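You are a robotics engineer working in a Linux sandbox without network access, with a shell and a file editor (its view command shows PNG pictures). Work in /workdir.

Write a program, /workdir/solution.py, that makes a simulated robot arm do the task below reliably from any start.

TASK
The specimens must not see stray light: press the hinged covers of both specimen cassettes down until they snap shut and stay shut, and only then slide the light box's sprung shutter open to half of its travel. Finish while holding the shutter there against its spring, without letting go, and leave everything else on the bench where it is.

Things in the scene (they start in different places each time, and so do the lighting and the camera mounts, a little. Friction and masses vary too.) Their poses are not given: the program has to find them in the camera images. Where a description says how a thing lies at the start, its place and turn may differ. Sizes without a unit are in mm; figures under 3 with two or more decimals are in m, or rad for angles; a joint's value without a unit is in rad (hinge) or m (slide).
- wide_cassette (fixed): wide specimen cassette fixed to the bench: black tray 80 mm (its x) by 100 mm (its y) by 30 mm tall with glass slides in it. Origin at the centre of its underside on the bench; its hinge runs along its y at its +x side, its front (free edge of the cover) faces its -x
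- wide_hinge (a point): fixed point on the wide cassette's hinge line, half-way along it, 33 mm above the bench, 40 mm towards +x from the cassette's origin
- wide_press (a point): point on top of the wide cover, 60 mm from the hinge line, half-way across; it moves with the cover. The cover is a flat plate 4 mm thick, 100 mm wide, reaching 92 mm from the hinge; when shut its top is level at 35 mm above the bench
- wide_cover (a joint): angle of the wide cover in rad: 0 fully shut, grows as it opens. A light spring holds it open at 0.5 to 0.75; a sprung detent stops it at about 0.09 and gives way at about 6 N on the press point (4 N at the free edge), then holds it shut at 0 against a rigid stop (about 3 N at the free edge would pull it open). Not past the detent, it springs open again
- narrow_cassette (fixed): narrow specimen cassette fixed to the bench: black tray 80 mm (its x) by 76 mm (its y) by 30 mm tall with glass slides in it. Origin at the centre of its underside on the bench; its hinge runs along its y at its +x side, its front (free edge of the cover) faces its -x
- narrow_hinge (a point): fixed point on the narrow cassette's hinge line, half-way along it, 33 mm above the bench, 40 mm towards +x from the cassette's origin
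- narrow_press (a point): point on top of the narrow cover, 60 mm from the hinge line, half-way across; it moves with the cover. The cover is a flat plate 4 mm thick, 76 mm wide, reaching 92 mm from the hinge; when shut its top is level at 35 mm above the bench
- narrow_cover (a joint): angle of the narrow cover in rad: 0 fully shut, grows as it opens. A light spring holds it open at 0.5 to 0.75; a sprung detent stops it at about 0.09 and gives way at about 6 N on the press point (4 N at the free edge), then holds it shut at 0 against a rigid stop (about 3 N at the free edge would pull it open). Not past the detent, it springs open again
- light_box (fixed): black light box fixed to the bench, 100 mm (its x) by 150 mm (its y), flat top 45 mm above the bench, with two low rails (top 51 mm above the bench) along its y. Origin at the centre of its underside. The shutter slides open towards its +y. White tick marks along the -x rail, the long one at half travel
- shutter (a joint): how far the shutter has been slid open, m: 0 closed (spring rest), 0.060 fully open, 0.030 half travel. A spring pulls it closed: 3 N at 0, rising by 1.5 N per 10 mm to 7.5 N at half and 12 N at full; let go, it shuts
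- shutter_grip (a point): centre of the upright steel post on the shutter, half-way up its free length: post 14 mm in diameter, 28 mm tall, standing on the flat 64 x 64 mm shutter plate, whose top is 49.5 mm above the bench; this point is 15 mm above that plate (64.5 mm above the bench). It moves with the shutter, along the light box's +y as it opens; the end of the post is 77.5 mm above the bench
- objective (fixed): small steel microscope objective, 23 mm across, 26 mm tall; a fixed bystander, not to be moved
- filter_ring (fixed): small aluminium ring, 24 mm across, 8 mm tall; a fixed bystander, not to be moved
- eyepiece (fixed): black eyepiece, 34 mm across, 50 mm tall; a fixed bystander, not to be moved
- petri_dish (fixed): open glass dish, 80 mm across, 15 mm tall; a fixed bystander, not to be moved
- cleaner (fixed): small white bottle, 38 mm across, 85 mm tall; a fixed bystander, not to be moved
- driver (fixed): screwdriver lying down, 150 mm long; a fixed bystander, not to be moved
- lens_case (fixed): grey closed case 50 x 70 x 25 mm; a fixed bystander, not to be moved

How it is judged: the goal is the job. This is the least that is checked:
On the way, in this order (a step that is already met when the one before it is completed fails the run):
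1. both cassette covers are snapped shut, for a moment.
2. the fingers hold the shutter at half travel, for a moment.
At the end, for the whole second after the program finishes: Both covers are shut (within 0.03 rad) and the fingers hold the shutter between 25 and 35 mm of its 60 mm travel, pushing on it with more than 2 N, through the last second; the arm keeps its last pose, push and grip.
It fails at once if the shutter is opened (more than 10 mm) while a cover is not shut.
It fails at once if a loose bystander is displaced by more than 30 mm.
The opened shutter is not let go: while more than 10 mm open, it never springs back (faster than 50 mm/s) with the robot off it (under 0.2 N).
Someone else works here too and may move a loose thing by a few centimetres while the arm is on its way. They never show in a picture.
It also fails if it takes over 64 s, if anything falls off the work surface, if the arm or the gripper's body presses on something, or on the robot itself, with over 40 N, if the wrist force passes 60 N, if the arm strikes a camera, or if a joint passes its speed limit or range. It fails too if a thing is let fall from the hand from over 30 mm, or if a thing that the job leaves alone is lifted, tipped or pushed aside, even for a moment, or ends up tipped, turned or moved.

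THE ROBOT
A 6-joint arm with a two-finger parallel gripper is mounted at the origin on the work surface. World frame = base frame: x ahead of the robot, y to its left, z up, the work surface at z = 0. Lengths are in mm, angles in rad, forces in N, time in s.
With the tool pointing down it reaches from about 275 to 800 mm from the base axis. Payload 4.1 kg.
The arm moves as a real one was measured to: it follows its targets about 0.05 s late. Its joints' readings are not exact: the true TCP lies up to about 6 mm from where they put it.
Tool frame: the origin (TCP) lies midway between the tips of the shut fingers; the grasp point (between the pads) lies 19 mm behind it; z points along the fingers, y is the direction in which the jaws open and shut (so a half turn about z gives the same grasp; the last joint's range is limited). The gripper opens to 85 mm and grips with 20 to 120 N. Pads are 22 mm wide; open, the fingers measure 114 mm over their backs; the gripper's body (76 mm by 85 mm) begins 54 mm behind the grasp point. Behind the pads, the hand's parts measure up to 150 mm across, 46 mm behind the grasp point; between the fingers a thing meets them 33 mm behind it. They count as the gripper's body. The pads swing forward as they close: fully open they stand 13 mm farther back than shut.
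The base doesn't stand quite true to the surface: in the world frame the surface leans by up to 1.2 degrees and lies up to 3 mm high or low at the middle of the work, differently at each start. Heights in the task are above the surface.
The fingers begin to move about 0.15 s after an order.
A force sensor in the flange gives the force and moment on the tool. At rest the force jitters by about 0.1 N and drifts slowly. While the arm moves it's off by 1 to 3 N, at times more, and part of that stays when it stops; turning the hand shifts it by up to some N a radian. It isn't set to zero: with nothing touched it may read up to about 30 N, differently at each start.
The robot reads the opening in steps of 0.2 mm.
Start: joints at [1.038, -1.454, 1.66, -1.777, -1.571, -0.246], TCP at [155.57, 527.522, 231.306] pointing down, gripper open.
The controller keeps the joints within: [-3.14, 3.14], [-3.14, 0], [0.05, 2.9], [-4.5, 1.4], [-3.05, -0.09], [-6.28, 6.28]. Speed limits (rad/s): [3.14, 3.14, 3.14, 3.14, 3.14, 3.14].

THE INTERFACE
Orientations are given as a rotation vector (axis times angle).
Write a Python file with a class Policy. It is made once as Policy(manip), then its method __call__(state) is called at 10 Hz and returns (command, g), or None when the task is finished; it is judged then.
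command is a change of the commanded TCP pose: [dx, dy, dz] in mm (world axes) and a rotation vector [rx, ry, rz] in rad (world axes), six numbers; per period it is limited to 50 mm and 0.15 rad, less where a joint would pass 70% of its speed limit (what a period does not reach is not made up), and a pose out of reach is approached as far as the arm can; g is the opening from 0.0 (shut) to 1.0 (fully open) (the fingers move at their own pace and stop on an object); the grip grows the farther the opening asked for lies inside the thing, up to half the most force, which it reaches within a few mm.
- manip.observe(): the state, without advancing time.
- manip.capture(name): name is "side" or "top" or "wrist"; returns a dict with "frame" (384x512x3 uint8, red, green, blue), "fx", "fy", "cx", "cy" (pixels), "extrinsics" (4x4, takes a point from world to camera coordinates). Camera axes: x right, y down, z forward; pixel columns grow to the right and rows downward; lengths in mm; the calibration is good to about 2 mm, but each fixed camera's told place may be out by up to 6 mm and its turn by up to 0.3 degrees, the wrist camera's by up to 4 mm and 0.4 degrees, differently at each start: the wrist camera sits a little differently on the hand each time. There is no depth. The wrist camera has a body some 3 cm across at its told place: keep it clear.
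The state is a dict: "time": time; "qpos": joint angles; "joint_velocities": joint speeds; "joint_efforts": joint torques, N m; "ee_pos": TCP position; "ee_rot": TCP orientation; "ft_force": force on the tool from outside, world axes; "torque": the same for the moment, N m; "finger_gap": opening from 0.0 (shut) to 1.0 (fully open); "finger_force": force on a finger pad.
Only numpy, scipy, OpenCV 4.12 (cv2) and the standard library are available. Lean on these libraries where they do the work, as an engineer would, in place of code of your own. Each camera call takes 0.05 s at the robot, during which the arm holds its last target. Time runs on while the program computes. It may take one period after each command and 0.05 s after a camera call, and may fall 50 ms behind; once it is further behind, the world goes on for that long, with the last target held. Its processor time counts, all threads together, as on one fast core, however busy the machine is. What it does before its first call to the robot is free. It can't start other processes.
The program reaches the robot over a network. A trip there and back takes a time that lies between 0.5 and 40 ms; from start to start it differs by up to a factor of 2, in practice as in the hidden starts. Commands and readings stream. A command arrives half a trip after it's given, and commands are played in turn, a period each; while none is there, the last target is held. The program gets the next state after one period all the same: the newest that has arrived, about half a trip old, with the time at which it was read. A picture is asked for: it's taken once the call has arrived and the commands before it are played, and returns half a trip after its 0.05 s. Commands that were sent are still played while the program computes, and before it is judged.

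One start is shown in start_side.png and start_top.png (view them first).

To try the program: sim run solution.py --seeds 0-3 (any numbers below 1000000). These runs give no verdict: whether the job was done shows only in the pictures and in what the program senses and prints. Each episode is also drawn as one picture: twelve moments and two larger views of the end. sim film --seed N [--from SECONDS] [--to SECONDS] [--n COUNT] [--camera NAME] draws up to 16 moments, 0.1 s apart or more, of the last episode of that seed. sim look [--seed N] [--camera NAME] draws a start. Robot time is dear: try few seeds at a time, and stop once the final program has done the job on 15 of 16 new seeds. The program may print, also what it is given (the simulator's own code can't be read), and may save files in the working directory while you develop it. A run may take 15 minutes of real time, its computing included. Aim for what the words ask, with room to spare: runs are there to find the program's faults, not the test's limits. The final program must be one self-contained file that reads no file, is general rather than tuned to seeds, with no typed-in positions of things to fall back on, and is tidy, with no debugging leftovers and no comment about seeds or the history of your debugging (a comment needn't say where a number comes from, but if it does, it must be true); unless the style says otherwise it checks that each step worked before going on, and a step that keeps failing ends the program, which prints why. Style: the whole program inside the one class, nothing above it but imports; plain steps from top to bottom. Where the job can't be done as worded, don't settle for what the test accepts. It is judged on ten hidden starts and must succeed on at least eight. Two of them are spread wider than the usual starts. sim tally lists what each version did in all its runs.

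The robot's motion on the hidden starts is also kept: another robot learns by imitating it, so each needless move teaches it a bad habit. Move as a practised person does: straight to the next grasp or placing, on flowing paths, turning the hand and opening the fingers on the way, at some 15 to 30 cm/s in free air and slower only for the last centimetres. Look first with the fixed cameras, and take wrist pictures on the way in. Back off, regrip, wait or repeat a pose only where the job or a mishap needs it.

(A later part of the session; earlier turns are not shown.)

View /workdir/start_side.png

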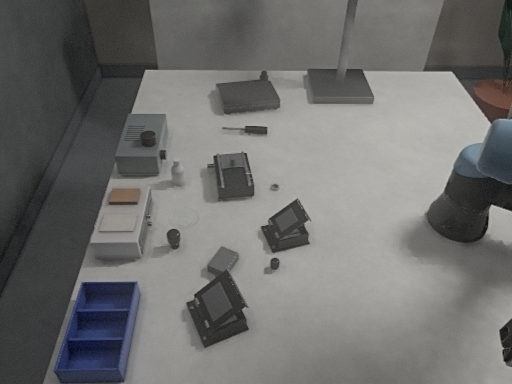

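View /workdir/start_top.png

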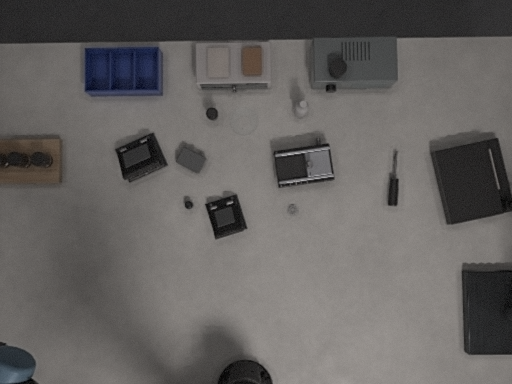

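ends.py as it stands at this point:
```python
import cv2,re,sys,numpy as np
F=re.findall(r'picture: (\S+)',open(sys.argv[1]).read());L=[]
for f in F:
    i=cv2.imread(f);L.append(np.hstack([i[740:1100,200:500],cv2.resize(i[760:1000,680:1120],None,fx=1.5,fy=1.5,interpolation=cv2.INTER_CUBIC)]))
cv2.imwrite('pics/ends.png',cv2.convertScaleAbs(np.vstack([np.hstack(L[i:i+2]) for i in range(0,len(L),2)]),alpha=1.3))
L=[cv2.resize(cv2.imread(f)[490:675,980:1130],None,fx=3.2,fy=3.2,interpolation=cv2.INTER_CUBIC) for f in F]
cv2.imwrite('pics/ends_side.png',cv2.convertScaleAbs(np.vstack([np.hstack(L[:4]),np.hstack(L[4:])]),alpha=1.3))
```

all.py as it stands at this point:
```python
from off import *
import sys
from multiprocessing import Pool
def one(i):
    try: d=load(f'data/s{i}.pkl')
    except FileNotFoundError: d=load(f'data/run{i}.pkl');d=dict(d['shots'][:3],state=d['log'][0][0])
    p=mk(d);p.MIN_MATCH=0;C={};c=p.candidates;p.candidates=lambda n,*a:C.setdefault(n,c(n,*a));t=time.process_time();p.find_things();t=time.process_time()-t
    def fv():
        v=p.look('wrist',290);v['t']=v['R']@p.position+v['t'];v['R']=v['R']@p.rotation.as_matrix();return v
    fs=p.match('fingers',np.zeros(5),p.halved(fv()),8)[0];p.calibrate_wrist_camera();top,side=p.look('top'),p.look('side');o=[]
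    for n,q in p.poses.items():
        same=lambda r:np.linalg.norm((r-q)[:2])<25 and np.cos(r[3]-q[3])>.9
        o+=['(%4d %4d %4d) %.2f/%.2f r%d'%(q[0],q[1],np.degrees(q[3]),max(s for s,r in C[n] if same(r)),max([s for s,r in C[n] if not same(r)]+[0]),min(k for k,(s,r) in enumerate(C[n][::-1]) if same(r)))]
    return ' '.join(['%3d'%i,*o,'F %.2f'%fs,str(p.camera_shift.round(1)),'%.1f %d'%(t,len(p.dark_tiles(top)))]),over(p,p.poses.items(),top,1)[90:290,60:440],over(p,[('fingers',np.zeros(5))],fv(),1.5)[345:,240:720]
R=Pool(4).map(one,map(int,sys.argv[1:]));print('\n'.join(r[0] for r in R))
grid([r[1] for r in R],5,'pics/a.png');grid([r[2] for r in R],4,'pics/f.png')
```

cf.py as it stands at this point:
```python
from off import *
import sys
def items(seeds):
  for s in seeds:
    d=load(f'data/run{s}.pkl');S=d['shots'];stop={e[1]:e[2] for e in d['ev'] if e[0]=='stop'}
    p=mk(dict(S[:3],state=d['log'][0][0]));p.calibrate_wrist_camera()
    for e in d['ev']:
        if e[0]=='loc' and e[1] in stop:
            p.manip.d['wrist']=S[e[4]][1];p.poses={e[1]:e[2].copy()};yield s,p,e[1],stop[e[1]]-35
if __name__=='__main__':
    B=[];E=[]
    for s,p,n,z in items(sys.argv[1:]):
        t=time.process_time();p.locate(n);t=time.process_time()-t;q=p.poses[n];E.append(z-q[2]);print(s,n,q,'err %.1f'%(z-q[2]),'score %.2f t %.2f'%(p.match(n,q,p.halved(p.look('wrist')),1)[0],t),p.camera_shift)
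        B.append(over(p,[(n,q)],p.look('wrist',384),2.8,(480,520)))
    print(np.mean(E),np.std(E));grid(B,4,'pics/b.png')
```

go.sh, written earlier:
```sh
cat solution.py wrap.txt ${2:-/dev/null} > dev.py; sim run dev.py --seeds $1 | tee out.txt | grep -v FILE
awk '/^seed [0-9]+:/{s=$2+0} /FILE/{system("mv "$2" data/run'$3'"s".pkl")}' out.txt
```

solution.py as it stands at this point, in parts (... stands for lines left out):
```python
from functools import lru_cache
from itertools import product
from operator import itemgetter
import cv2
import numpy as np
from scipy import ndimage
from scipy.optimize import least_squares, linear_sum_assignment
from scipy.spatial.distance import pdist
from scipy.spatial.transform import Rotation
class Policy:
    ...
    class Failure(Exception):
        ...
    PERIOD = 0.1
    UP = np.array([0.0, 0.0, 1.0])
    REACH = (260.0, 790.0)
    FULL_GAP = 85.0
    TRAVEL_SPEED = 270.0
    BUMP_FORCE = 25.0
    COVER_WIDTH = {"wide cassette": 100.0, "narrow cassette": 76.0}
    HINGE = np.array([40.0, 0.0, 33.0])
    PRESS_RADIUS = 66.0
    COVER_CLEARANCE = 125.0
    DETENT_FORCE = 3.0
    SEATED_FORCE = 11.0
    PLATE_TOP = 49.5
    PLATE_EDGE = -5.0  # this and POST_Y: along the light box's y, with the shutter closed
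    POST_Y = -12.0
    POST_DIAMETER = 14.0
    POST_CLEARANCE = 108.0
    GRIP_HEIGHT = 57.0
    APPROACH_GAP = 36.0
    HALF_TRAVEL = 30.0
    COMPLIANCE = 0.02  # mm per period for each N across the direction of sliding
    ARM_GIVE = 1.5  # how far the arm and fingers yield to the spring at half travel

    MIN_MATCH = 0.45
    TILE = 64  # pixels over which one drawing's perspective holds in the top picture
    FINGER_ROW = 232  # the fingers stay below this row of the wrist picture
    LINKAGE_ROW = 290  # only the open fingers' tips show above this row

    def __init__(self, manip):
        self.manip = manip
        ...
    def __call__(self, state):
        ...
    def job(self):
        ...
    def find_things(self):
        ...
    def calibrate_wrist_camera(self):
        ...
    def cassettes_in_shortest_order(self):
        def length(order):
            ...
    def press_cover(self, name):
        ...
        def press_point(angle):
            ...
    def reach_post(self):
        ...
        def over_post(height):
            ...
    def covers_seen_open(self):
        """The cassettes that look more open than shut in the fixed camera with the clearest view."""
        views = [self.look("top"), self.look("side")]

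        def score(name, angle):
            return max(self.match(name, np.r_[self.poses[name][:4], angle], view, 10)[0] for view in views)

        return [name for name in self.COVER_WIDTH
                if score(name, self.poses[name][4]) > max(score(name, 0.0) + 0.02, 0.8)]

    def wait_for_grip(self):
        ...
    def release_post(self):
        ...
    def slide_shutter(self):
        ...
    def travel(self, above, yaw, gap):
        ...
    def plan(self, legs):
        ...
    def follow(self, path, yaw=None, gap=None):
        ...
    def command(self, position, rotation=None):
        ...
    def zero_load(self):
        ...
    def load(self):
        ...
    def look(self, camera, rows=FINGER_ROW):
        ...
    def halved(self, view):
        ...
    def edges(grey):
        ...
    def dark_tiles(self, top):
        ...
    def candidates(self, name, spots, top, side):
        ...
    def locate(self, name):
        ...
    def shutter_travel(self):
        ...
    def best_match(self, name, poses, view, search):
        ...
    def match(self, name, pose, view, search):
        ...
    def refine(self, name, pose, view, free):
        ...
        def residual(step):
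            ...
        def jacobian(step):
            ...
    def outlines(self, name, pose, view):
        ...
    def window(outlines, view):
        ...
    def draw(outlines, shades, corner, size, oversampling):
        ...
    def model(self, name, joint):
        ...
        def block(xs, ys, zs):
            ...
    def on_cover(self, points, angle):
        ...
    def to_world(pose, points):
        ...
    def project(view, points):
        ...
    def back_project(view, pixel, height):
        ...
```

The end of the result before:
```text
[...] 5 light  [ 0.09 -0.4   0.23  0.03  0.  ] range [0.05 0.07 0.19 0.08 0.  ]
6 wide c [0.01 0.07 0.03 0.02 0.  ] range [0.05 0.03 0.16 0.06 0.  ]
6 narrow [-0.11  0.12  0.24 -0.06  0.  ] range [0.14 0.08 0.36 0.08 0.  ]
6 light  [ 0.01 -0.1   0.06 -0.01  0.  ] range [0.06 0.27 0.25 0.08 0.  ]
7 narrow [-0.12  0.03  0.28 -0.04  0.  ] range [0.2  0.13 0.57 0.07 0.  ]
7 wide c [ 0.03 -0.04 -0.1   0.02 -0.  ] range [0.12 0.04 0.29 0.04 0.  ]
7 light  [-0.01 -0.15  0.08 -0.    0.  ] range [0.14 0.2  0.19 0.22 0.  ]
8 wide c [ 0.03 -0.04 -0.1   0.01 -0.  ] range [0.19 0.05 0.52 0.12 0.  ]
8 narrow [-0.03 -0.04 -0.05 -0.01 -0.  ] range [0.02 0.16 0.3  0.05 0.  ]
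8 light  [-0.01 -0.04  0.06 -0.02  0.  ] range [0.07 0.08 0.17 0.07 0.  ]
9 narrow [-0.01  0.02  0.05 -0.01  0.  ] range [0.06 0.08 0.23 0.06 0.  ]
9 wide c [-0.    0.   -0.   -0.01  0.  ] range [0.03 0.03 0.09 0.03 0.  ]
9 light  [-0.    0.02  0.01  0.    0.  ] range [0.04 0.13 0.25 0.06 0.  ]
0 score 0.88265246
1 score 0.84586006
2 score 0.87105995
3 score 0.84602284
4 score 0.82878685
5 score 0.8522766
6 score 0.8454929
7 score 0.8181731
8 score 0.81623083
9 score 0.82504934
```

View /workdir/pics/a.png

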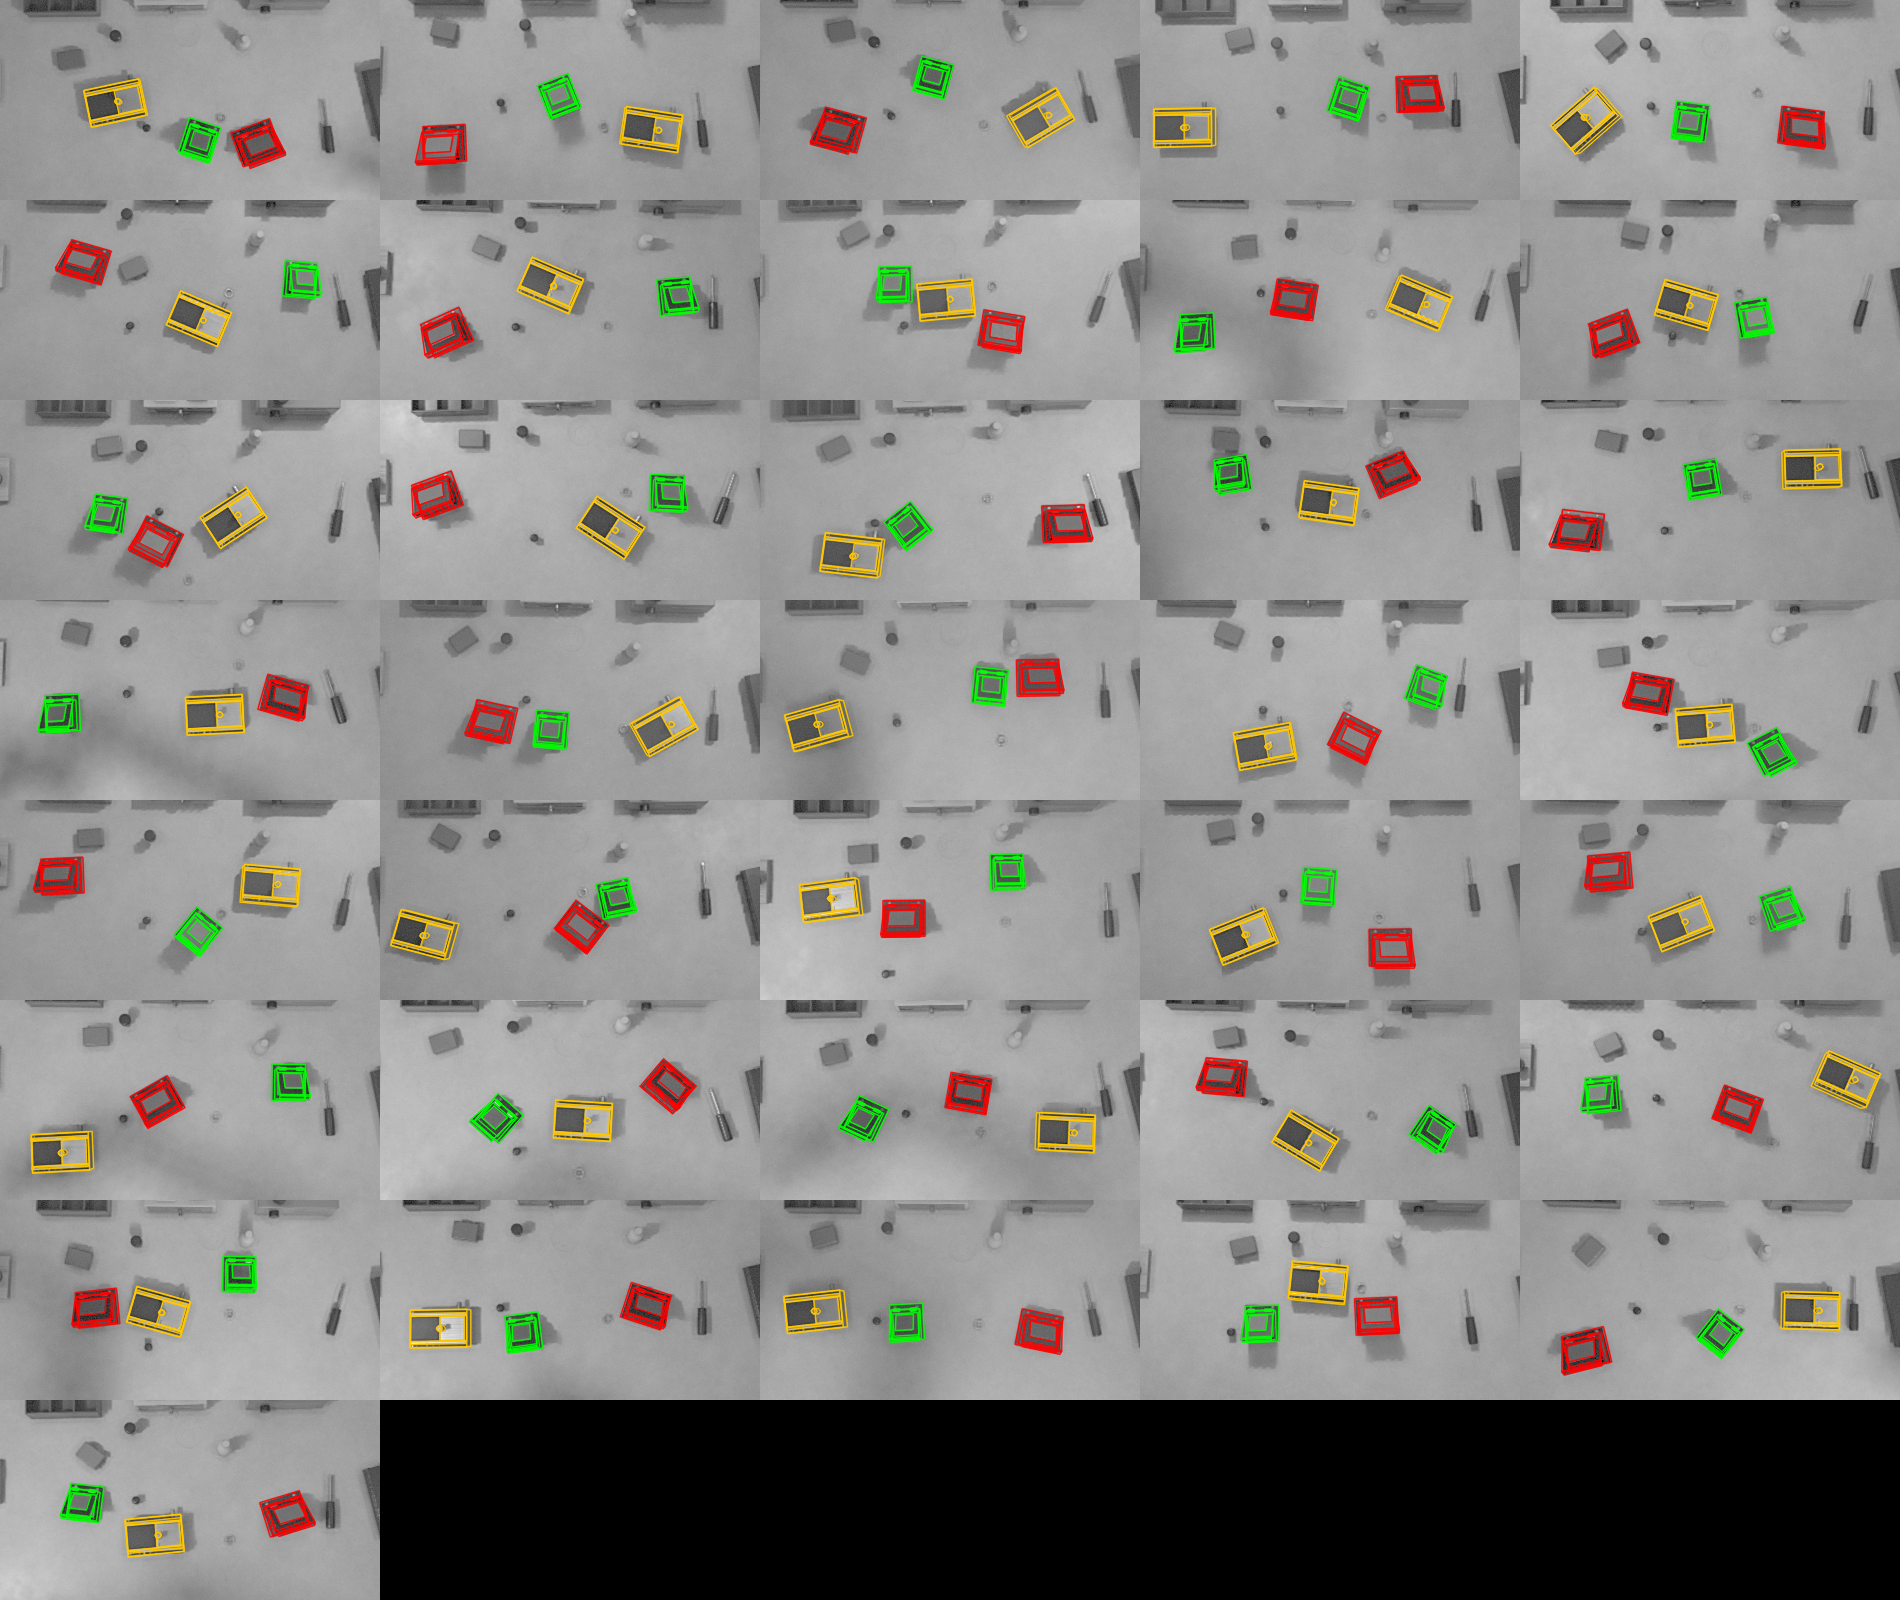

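```bash
cd /workdir; sed -i 's/+ 0.02, 0.8)\]/+ 0.08, 0.6)]/; s/MIN_MATCH = 0.45/MIN_MATCH = 0.5/; s/\[-10:\]/[-12:]/' solution.py; awk 'length>120' solution.py; bash go.sh 111-112;  bash go.sh 39
```

```text
seed 111: ran (16.73 s, 1.38 s of it while the program computed)
  peaks (forces smoothed over 0.04 s; joint_speed as a share of its limit): {'wrist_N': 21.88, 'joint_speed': 0.4}
  printed:
    5.0 wide cassette [ 430.91 -218.26    4.68    0.35    0.59] change [ 1.11  3.18  4.68  0.02 -0.03]
       stop - seen 0.8
    8.7 narrow cassette [442.68 -55.78   2.55  -0.34   0.65] change [-0.07 -0.65  2.55 -0.    0.03]
       stop - seen 1.3
    12.7 light box [554.71 169.41   0.13   0.17   0.  ] change [ 0.04 -0.41  0.13 -0.02  0.  ]
       open: []
       grip force [-0.48  0.12  2.3 ] gap 12.1
    Both covers are shut; holding the shutter 29.8 mm open against 8.4 N.
       end force [ 0.03 -8.28 -0.64] moved [-0.   30.45 -0.16] pad 61
seed 112: ran (16.48 s, 1.81 s of it while the program computed)
  peaks (forces smoothed over 0.04 s; joint_speed as a share of its limit): {'wrist_N': 15.6, 'joint_speed': 0.27}
  printed:
    3.7 wide cassette [409.83 319.45  -5.03   0.05   0.54] change [ 4.43 -4.   -5.03 -0.02 -0.08]
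       stop - seen -0.9
    8.3 narrow cassette [542.84  -0.31  -3.96   0.4    0.61] change [-1.96 -5.42 -3.96  0.02 -0.01]
       stop - seen 2.7
    12.3 light box [ 456.51 -247.84   -3.13   -0.17    0.  ] change [-3.59 -0.22 -3.13 -0.03  0.  ]
       open: []
       grip force [-10.01   2.07   9.06] gap 12.1
    Both covers are shut; holding the shutter 30.2 mm open against 8.1 N.
       end force [-0.02 -8.   -1.86] moved [-0.09 30.54 -0.16] pad 59
seed 111 drawn, picture: /workdir/pics/film_67_111.png
seed 112 drawn, picture: /workdir/pics/film_67_112.png
2 run
seed 39: ran (17.55 s, 1.28 s of it while the program computed)
  peaks (forces smoothed over 0.04 s; joint_speed as a share of its limit): {'wrist_N': 20.24, 'joint_speed': 0.38}
  printed:
    4.4 wide cassette [473.01 -63.37   5.02  -0.66   0.59] change [ 0.05 -1.29  5.02  0.   -0.03]
       stop - seen -3.7
    8.3 narrow cassette [ 551.74 -166.75    2.3     0.2     0.57] change [ 0.33 -1.42  2.3   0.01 -0.05]
       stop - seen -1.4
    13.5 light box [463.49 361.17   5.82  -0.28   0.  ] change [ 2.91 -0.83  5.82 -0.02  0.  ]
       open: []
       grip force [-6.04 -2.05  5.3 ] gap 12.1
    Both covers are shut; holding the shutter 30.2 mm open against 8.3 N.
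       end force [-1.08 -8.6   2.4 ] moved [-0.4  30.65  0.75] pad 61
seed 39 drawn, picture: /workdir/pics/film_68_39.png
1 run
```

```bash
cd /workdir; sim run solution.py --seeds 200-207 | tee f1.txt | sed 's/(forces smoothed.*limit)//' | grep -v 'printed\|drawn'; python3 ends.py f1.txt
```

View /workdir/pics/ends.png

```text
seed 200: ran (16.69 s, 1.65 s of it while the program computed)
  peaks : {'wrist_N': 21.14, 'joint_speed': 0.22}
    Both covers are shut; holding the shutter 30.2 mm open against 8.1 N.
seed 201: ran (17.12 s, 1.36 s of it while the program computed)
  peaks : {'wrist_N': 18.78, 'joint_speed': 0.23}
    Both covers are shut; holding the shutter 30.0 mm open against 7.9 N.
seed 202: ran (16.18 s, 1.72 s of it while the program computed)
  peaks : {'wrist_N': 23.39, 'joint_speed': 0.34}
    Both covers are shut; holding the shutter 29.8 mm open against 8.2 N.
seed 203: ran (16.21 s, 1.57 s of it while the program computed)
  peaks : {'wrist_N': 19.45, 'joint_speed': 0.38}
    Both covers are shut; holding the shutter 30.0 mm open against 7.9 N.
seed 204: ran (17.69 s, 1.43 s of it while the program computed)
  peaks : {'wrist_N': 21.05, 'joint_speed': 0.31}
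    Both covers are shut; holding the shutter 29.8 mm open against 7.9 N.
seed 205: ran (17.55 s, 1.27 s of it while the program computed)
  peaks : {'wrist_N': 19.85, 'joint_speed': 0.23}
    Both covers are shut; holding the shutter 30.2 mm open against 8.0 N.
seed 206: ran (17.84 s, 1.19 s of it while the program computed)
  peaks : {'wrist_N': 20.81, 'joint_speed': 0.28}
    Both covers are shut; holding the shutter 30.2 mm open against 7.5 N.
seed 207: ran (16.72 s, 1.55 s of it while the program computed)
  peaks : {'wrist_N': 16.92, 'joint_speed': 0.24}
    Both covers are shut; holding the shutter 29.8 mm open against 8.0 N.
8 run
```

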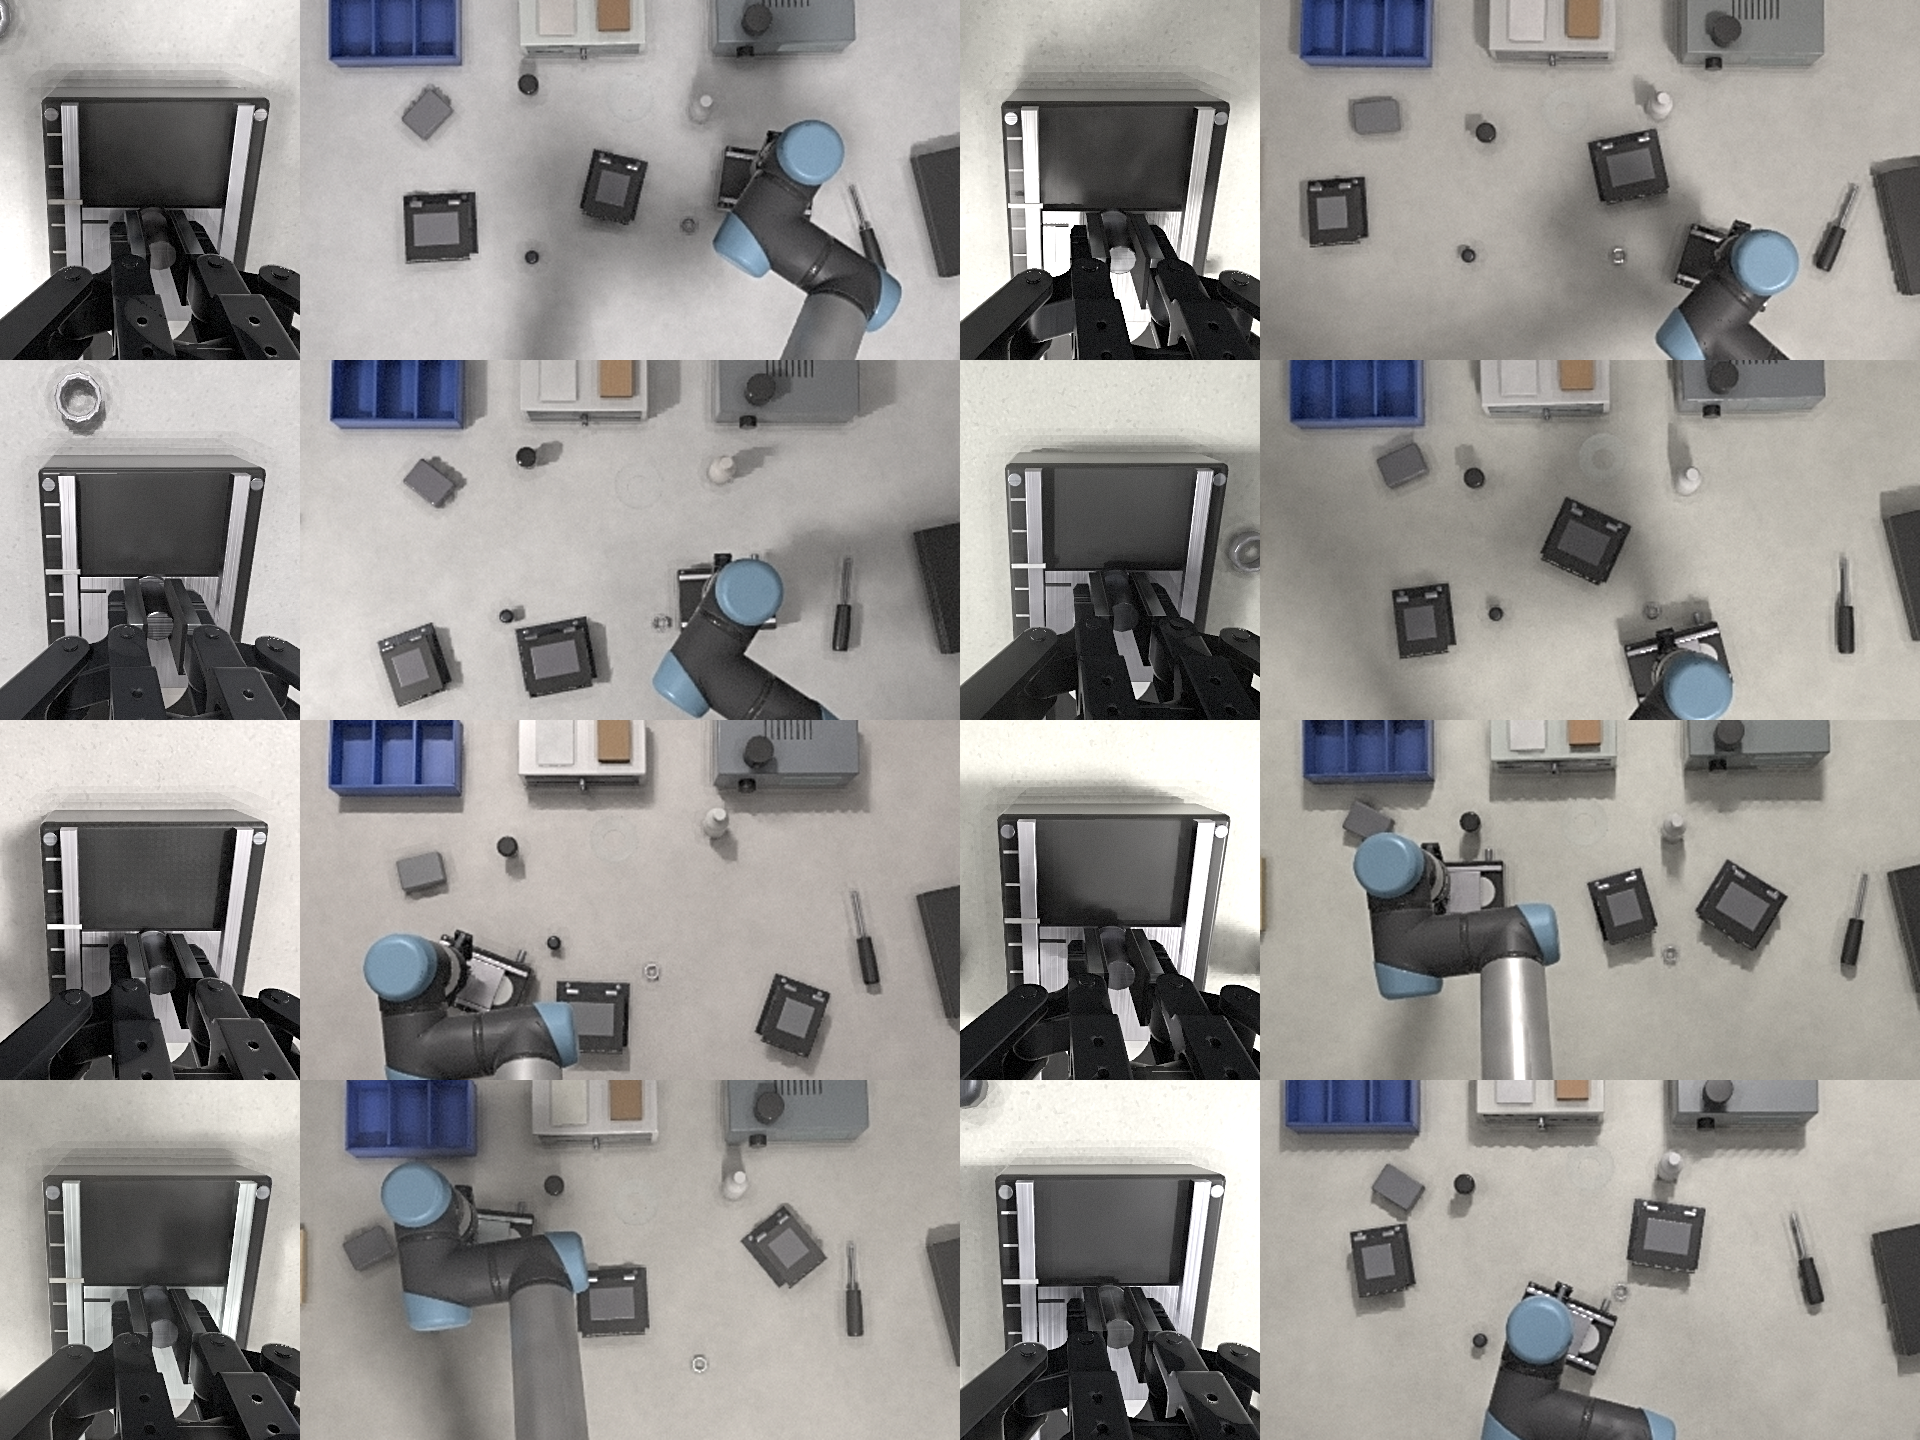

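```bash
cd /workdir; sim run solution.py --seeds 208-215 | tee f2.txt | sed 's/(forces smoothed.*limit)//' | grep -v 'printed\|drawn'; python3 ends.py f2.txt; sim tally | tail -3; sed -n 1,16p solution.py; grep -n -i 'seed\|open(\|pickle\|print' solution.py
```

View /workdir/pics/ends.png

```text
seed 208: ran (17.27 s, 1.82 s of it while the program computed)
  peaks : {'wrist_N': 17.9, 'joint_speed': 0.37}
    Both covers are shut; holding the shutter 29.8 mm open against 7.7 N.
seed 209: ran (18.53 s, 1.77 s of it while the program computed)
  peaks : {'wrist_N': 20.2, 'joint_speed': 0.31}
    Both covers are shut; holding the shutter 29.5 mm open against 7.8 N.
seed 210: ran (18.25 s, 1.49 s of it while the program computed)
  peaks : {'wrist_N': 19.27, 'joint_speed': 0.31}
    Both covers are shut; holding the shutter 29.8 mm open against 8.4 N.
seed 211: ran (16.2 s, 1.33 s of it while the program computed)
  peaks : {'wrist_N': 21.03, 'joint_speed': 0.4}
    Both covers are shut; holding the shutter 29.8 mm open against 7.8 N.
seed 212: ran (15.72 s, 1.4 s of it while the program computed)
  peaks : {'wrist_N': 17.22, 'joint_speed': 0.3}
    Both covers are shut; holding the shutter 30.8 mm open against 8.6 N.
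seed 213: ran (18.19 s, 1.82 s of it while the program computed)
  peaks : {'wrist_N': 20.82, 'joint_speed': 0.32}
    Both covers are shut; holding the shutter 29.8 mm open against 8.2 N.
seed 214: ran (17.32 s, 1.39 s of it while the program computed)
  peaks : {'wrist_N': 22.46, 'joint_speed': 0.24}
    Both covers are shut; holding the shutter 30.5 mm open against 8.2 N.
seed 215: ran (16.32 s, 1.97 s of it while the program computed)
  peaks : {'wrist_N': 15.69, 'joint_speed': 0.33}
    Both covers are shut; holding the shutter 29.8 mm open against 7.8 N.
8 run
version 10, solution.py: 16 runs, on seeds 100-115; peak wrist force 22 N, highest fall 0 mm
version 11, dev.py: 3 runs, on seeds 39,111-112; peak wrist force 22 N, highest fall 0 mm
version 12, solution.py as it stands: 16 runs, on seeds 200-215; peak wrist force 23 N, highest fall 0 mm
from functools import lru_cache
from itertools import product
from operator import itemgetter

import cv2
import numpy as np
from scipy import ndimage
from scipy.optimize import least_squares, linear_sum_assignment
from scipy.spatial.distance import pdist
from scipy.spatial.transform import Rotation


class Policy:
    """Snap both cassette covers shut, then hold the light box's shutter half open.

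    Things are located by drawing simple models of them and matching the drawings to the pictures.
66:            print(f"Stopped: {why}")
87:            open_covers = self.covers_seen_open()  # looks while the fingers close
169:    def covers_seen_open(self):
210:                print(f"Both covers are shut; holding the shutter {travel:.1f} mm open against {pull:.1f} N.")
```

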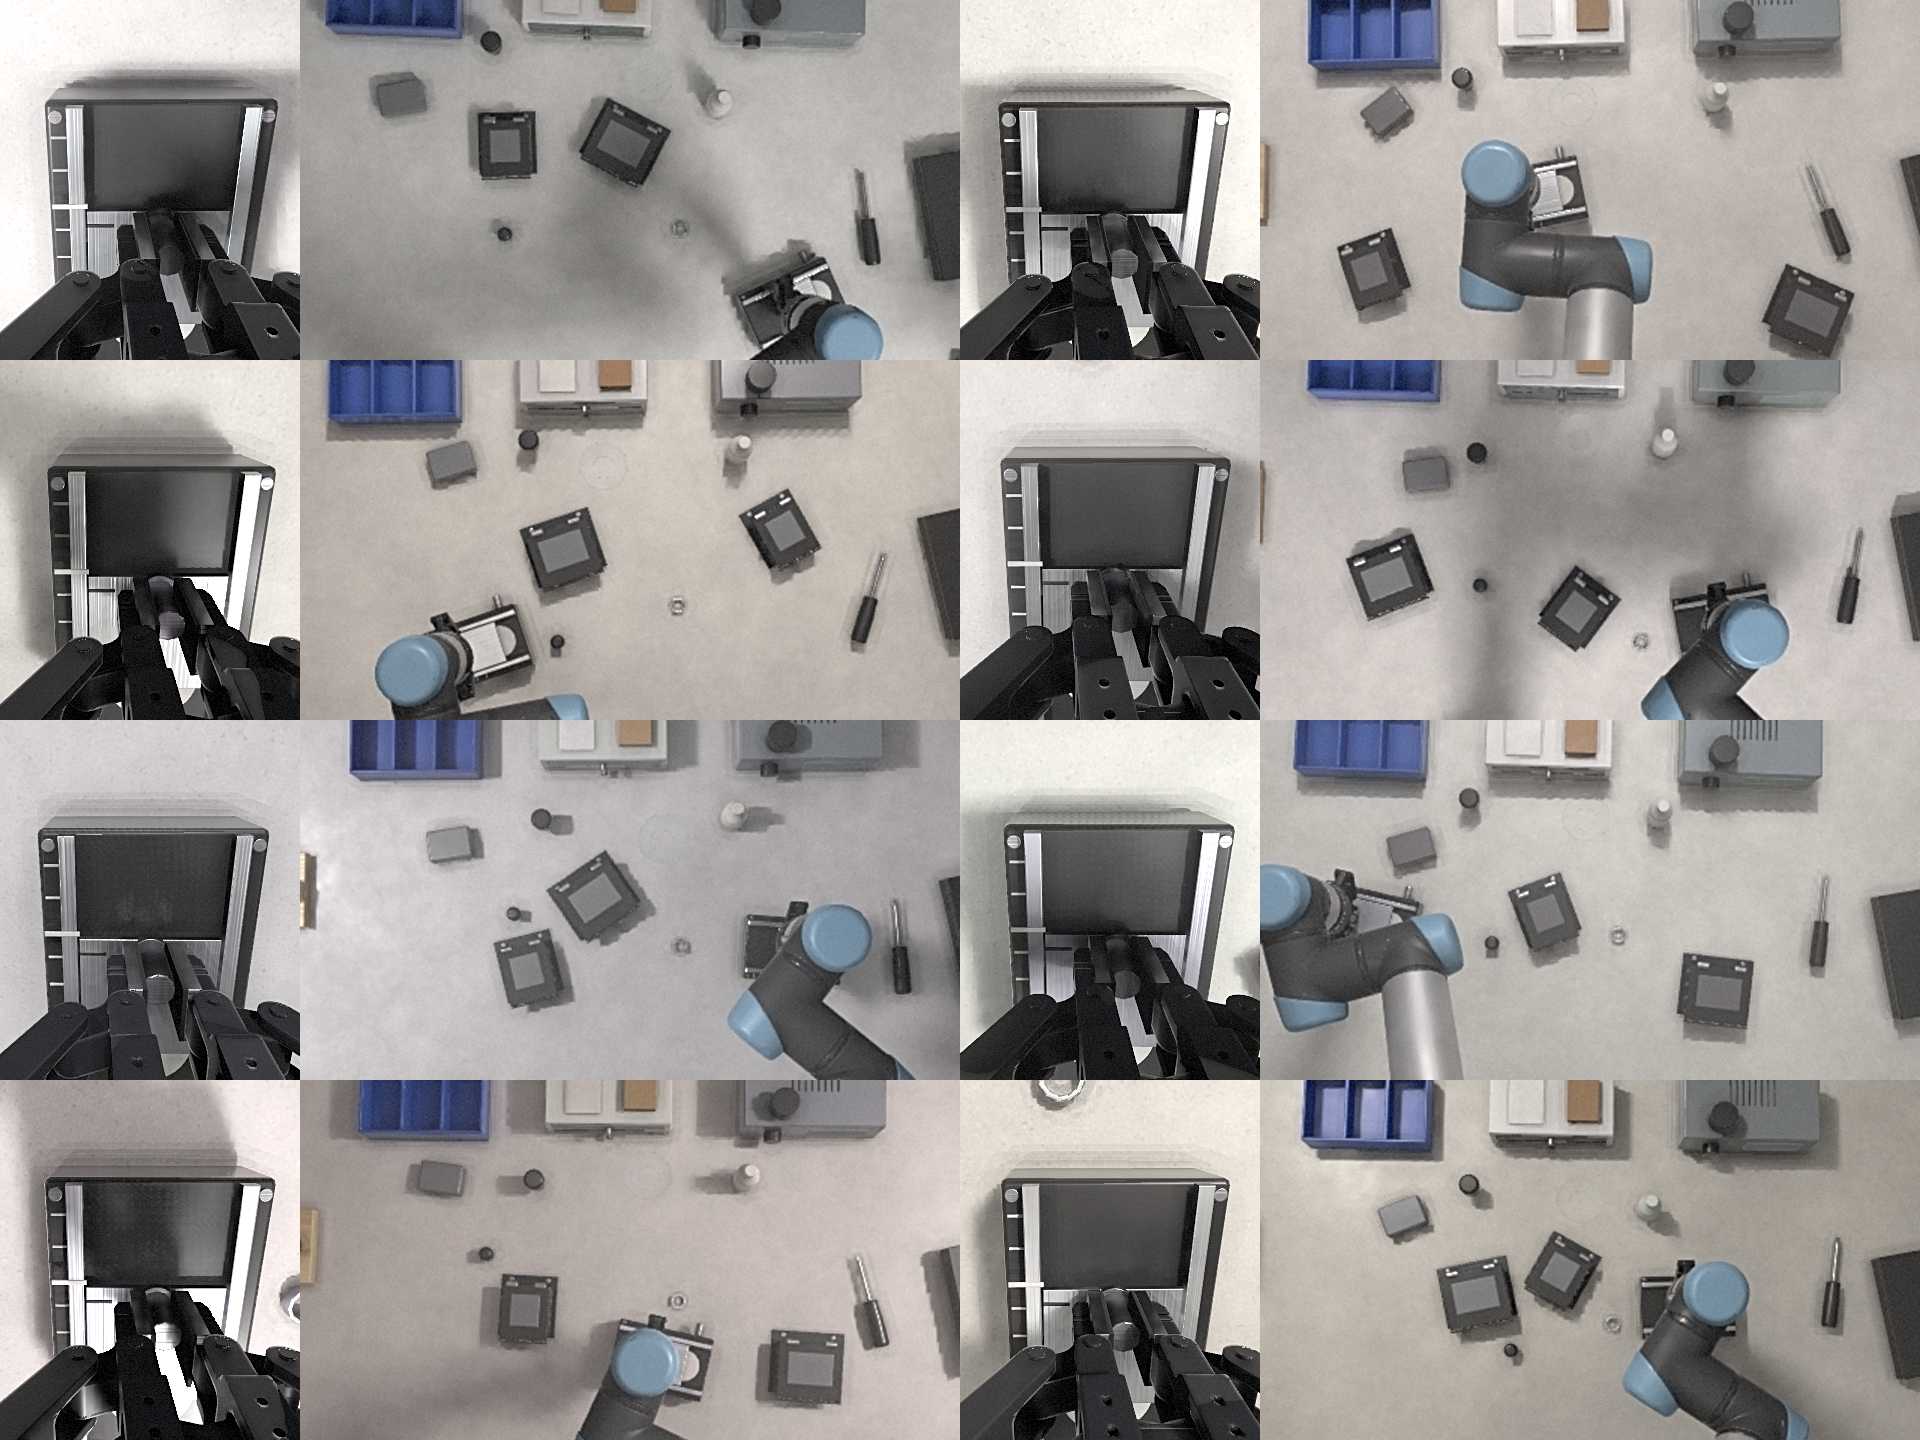

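```bash
cd /workdir; sed -i 's/import least_squares, linear_sum_assignment/import least_squares/' solution.py; grep -c linear_sum solution.py; OPENBLAS_NUM_THREADS=1 python3 all.py 111 39 && python3 cf.py 8 | tail -3; rm -f dev.py v10.txt o1 o2 g.txt out.txt
```

```text
0
111 ( 429 -221   18) 0.89/0.56 r0 ( 441  -58  -18) 0.82/0.66 r0 ( 553  167   11) 0.79/0.44 r0 F 0.86 [ 1.4  0.9 -1.3] 1.7 15
 39 ( 472  -62  -37) 0.75/0.55 r0 ( 551 -164   11) 0.82/0.53 r0 ( 460  364  -14) 0.78/0.50 r0 F 0.88 [ 2.4 -1.6 -1.6] 1.7 15
8 wide cassette [403.24 294.66   2.09   0.27   0.59] err -0.0 score 0.91 t 0.07 [-0.73  1.23 -1.84]
8 narrow cassette [454.61 -68.1    0.45  -0.63   0.63] err 1.4 score 0.99 t 0.06 [-0.73  1.23 -1.84]
0.7196009988468046 0.7297730119526613
```

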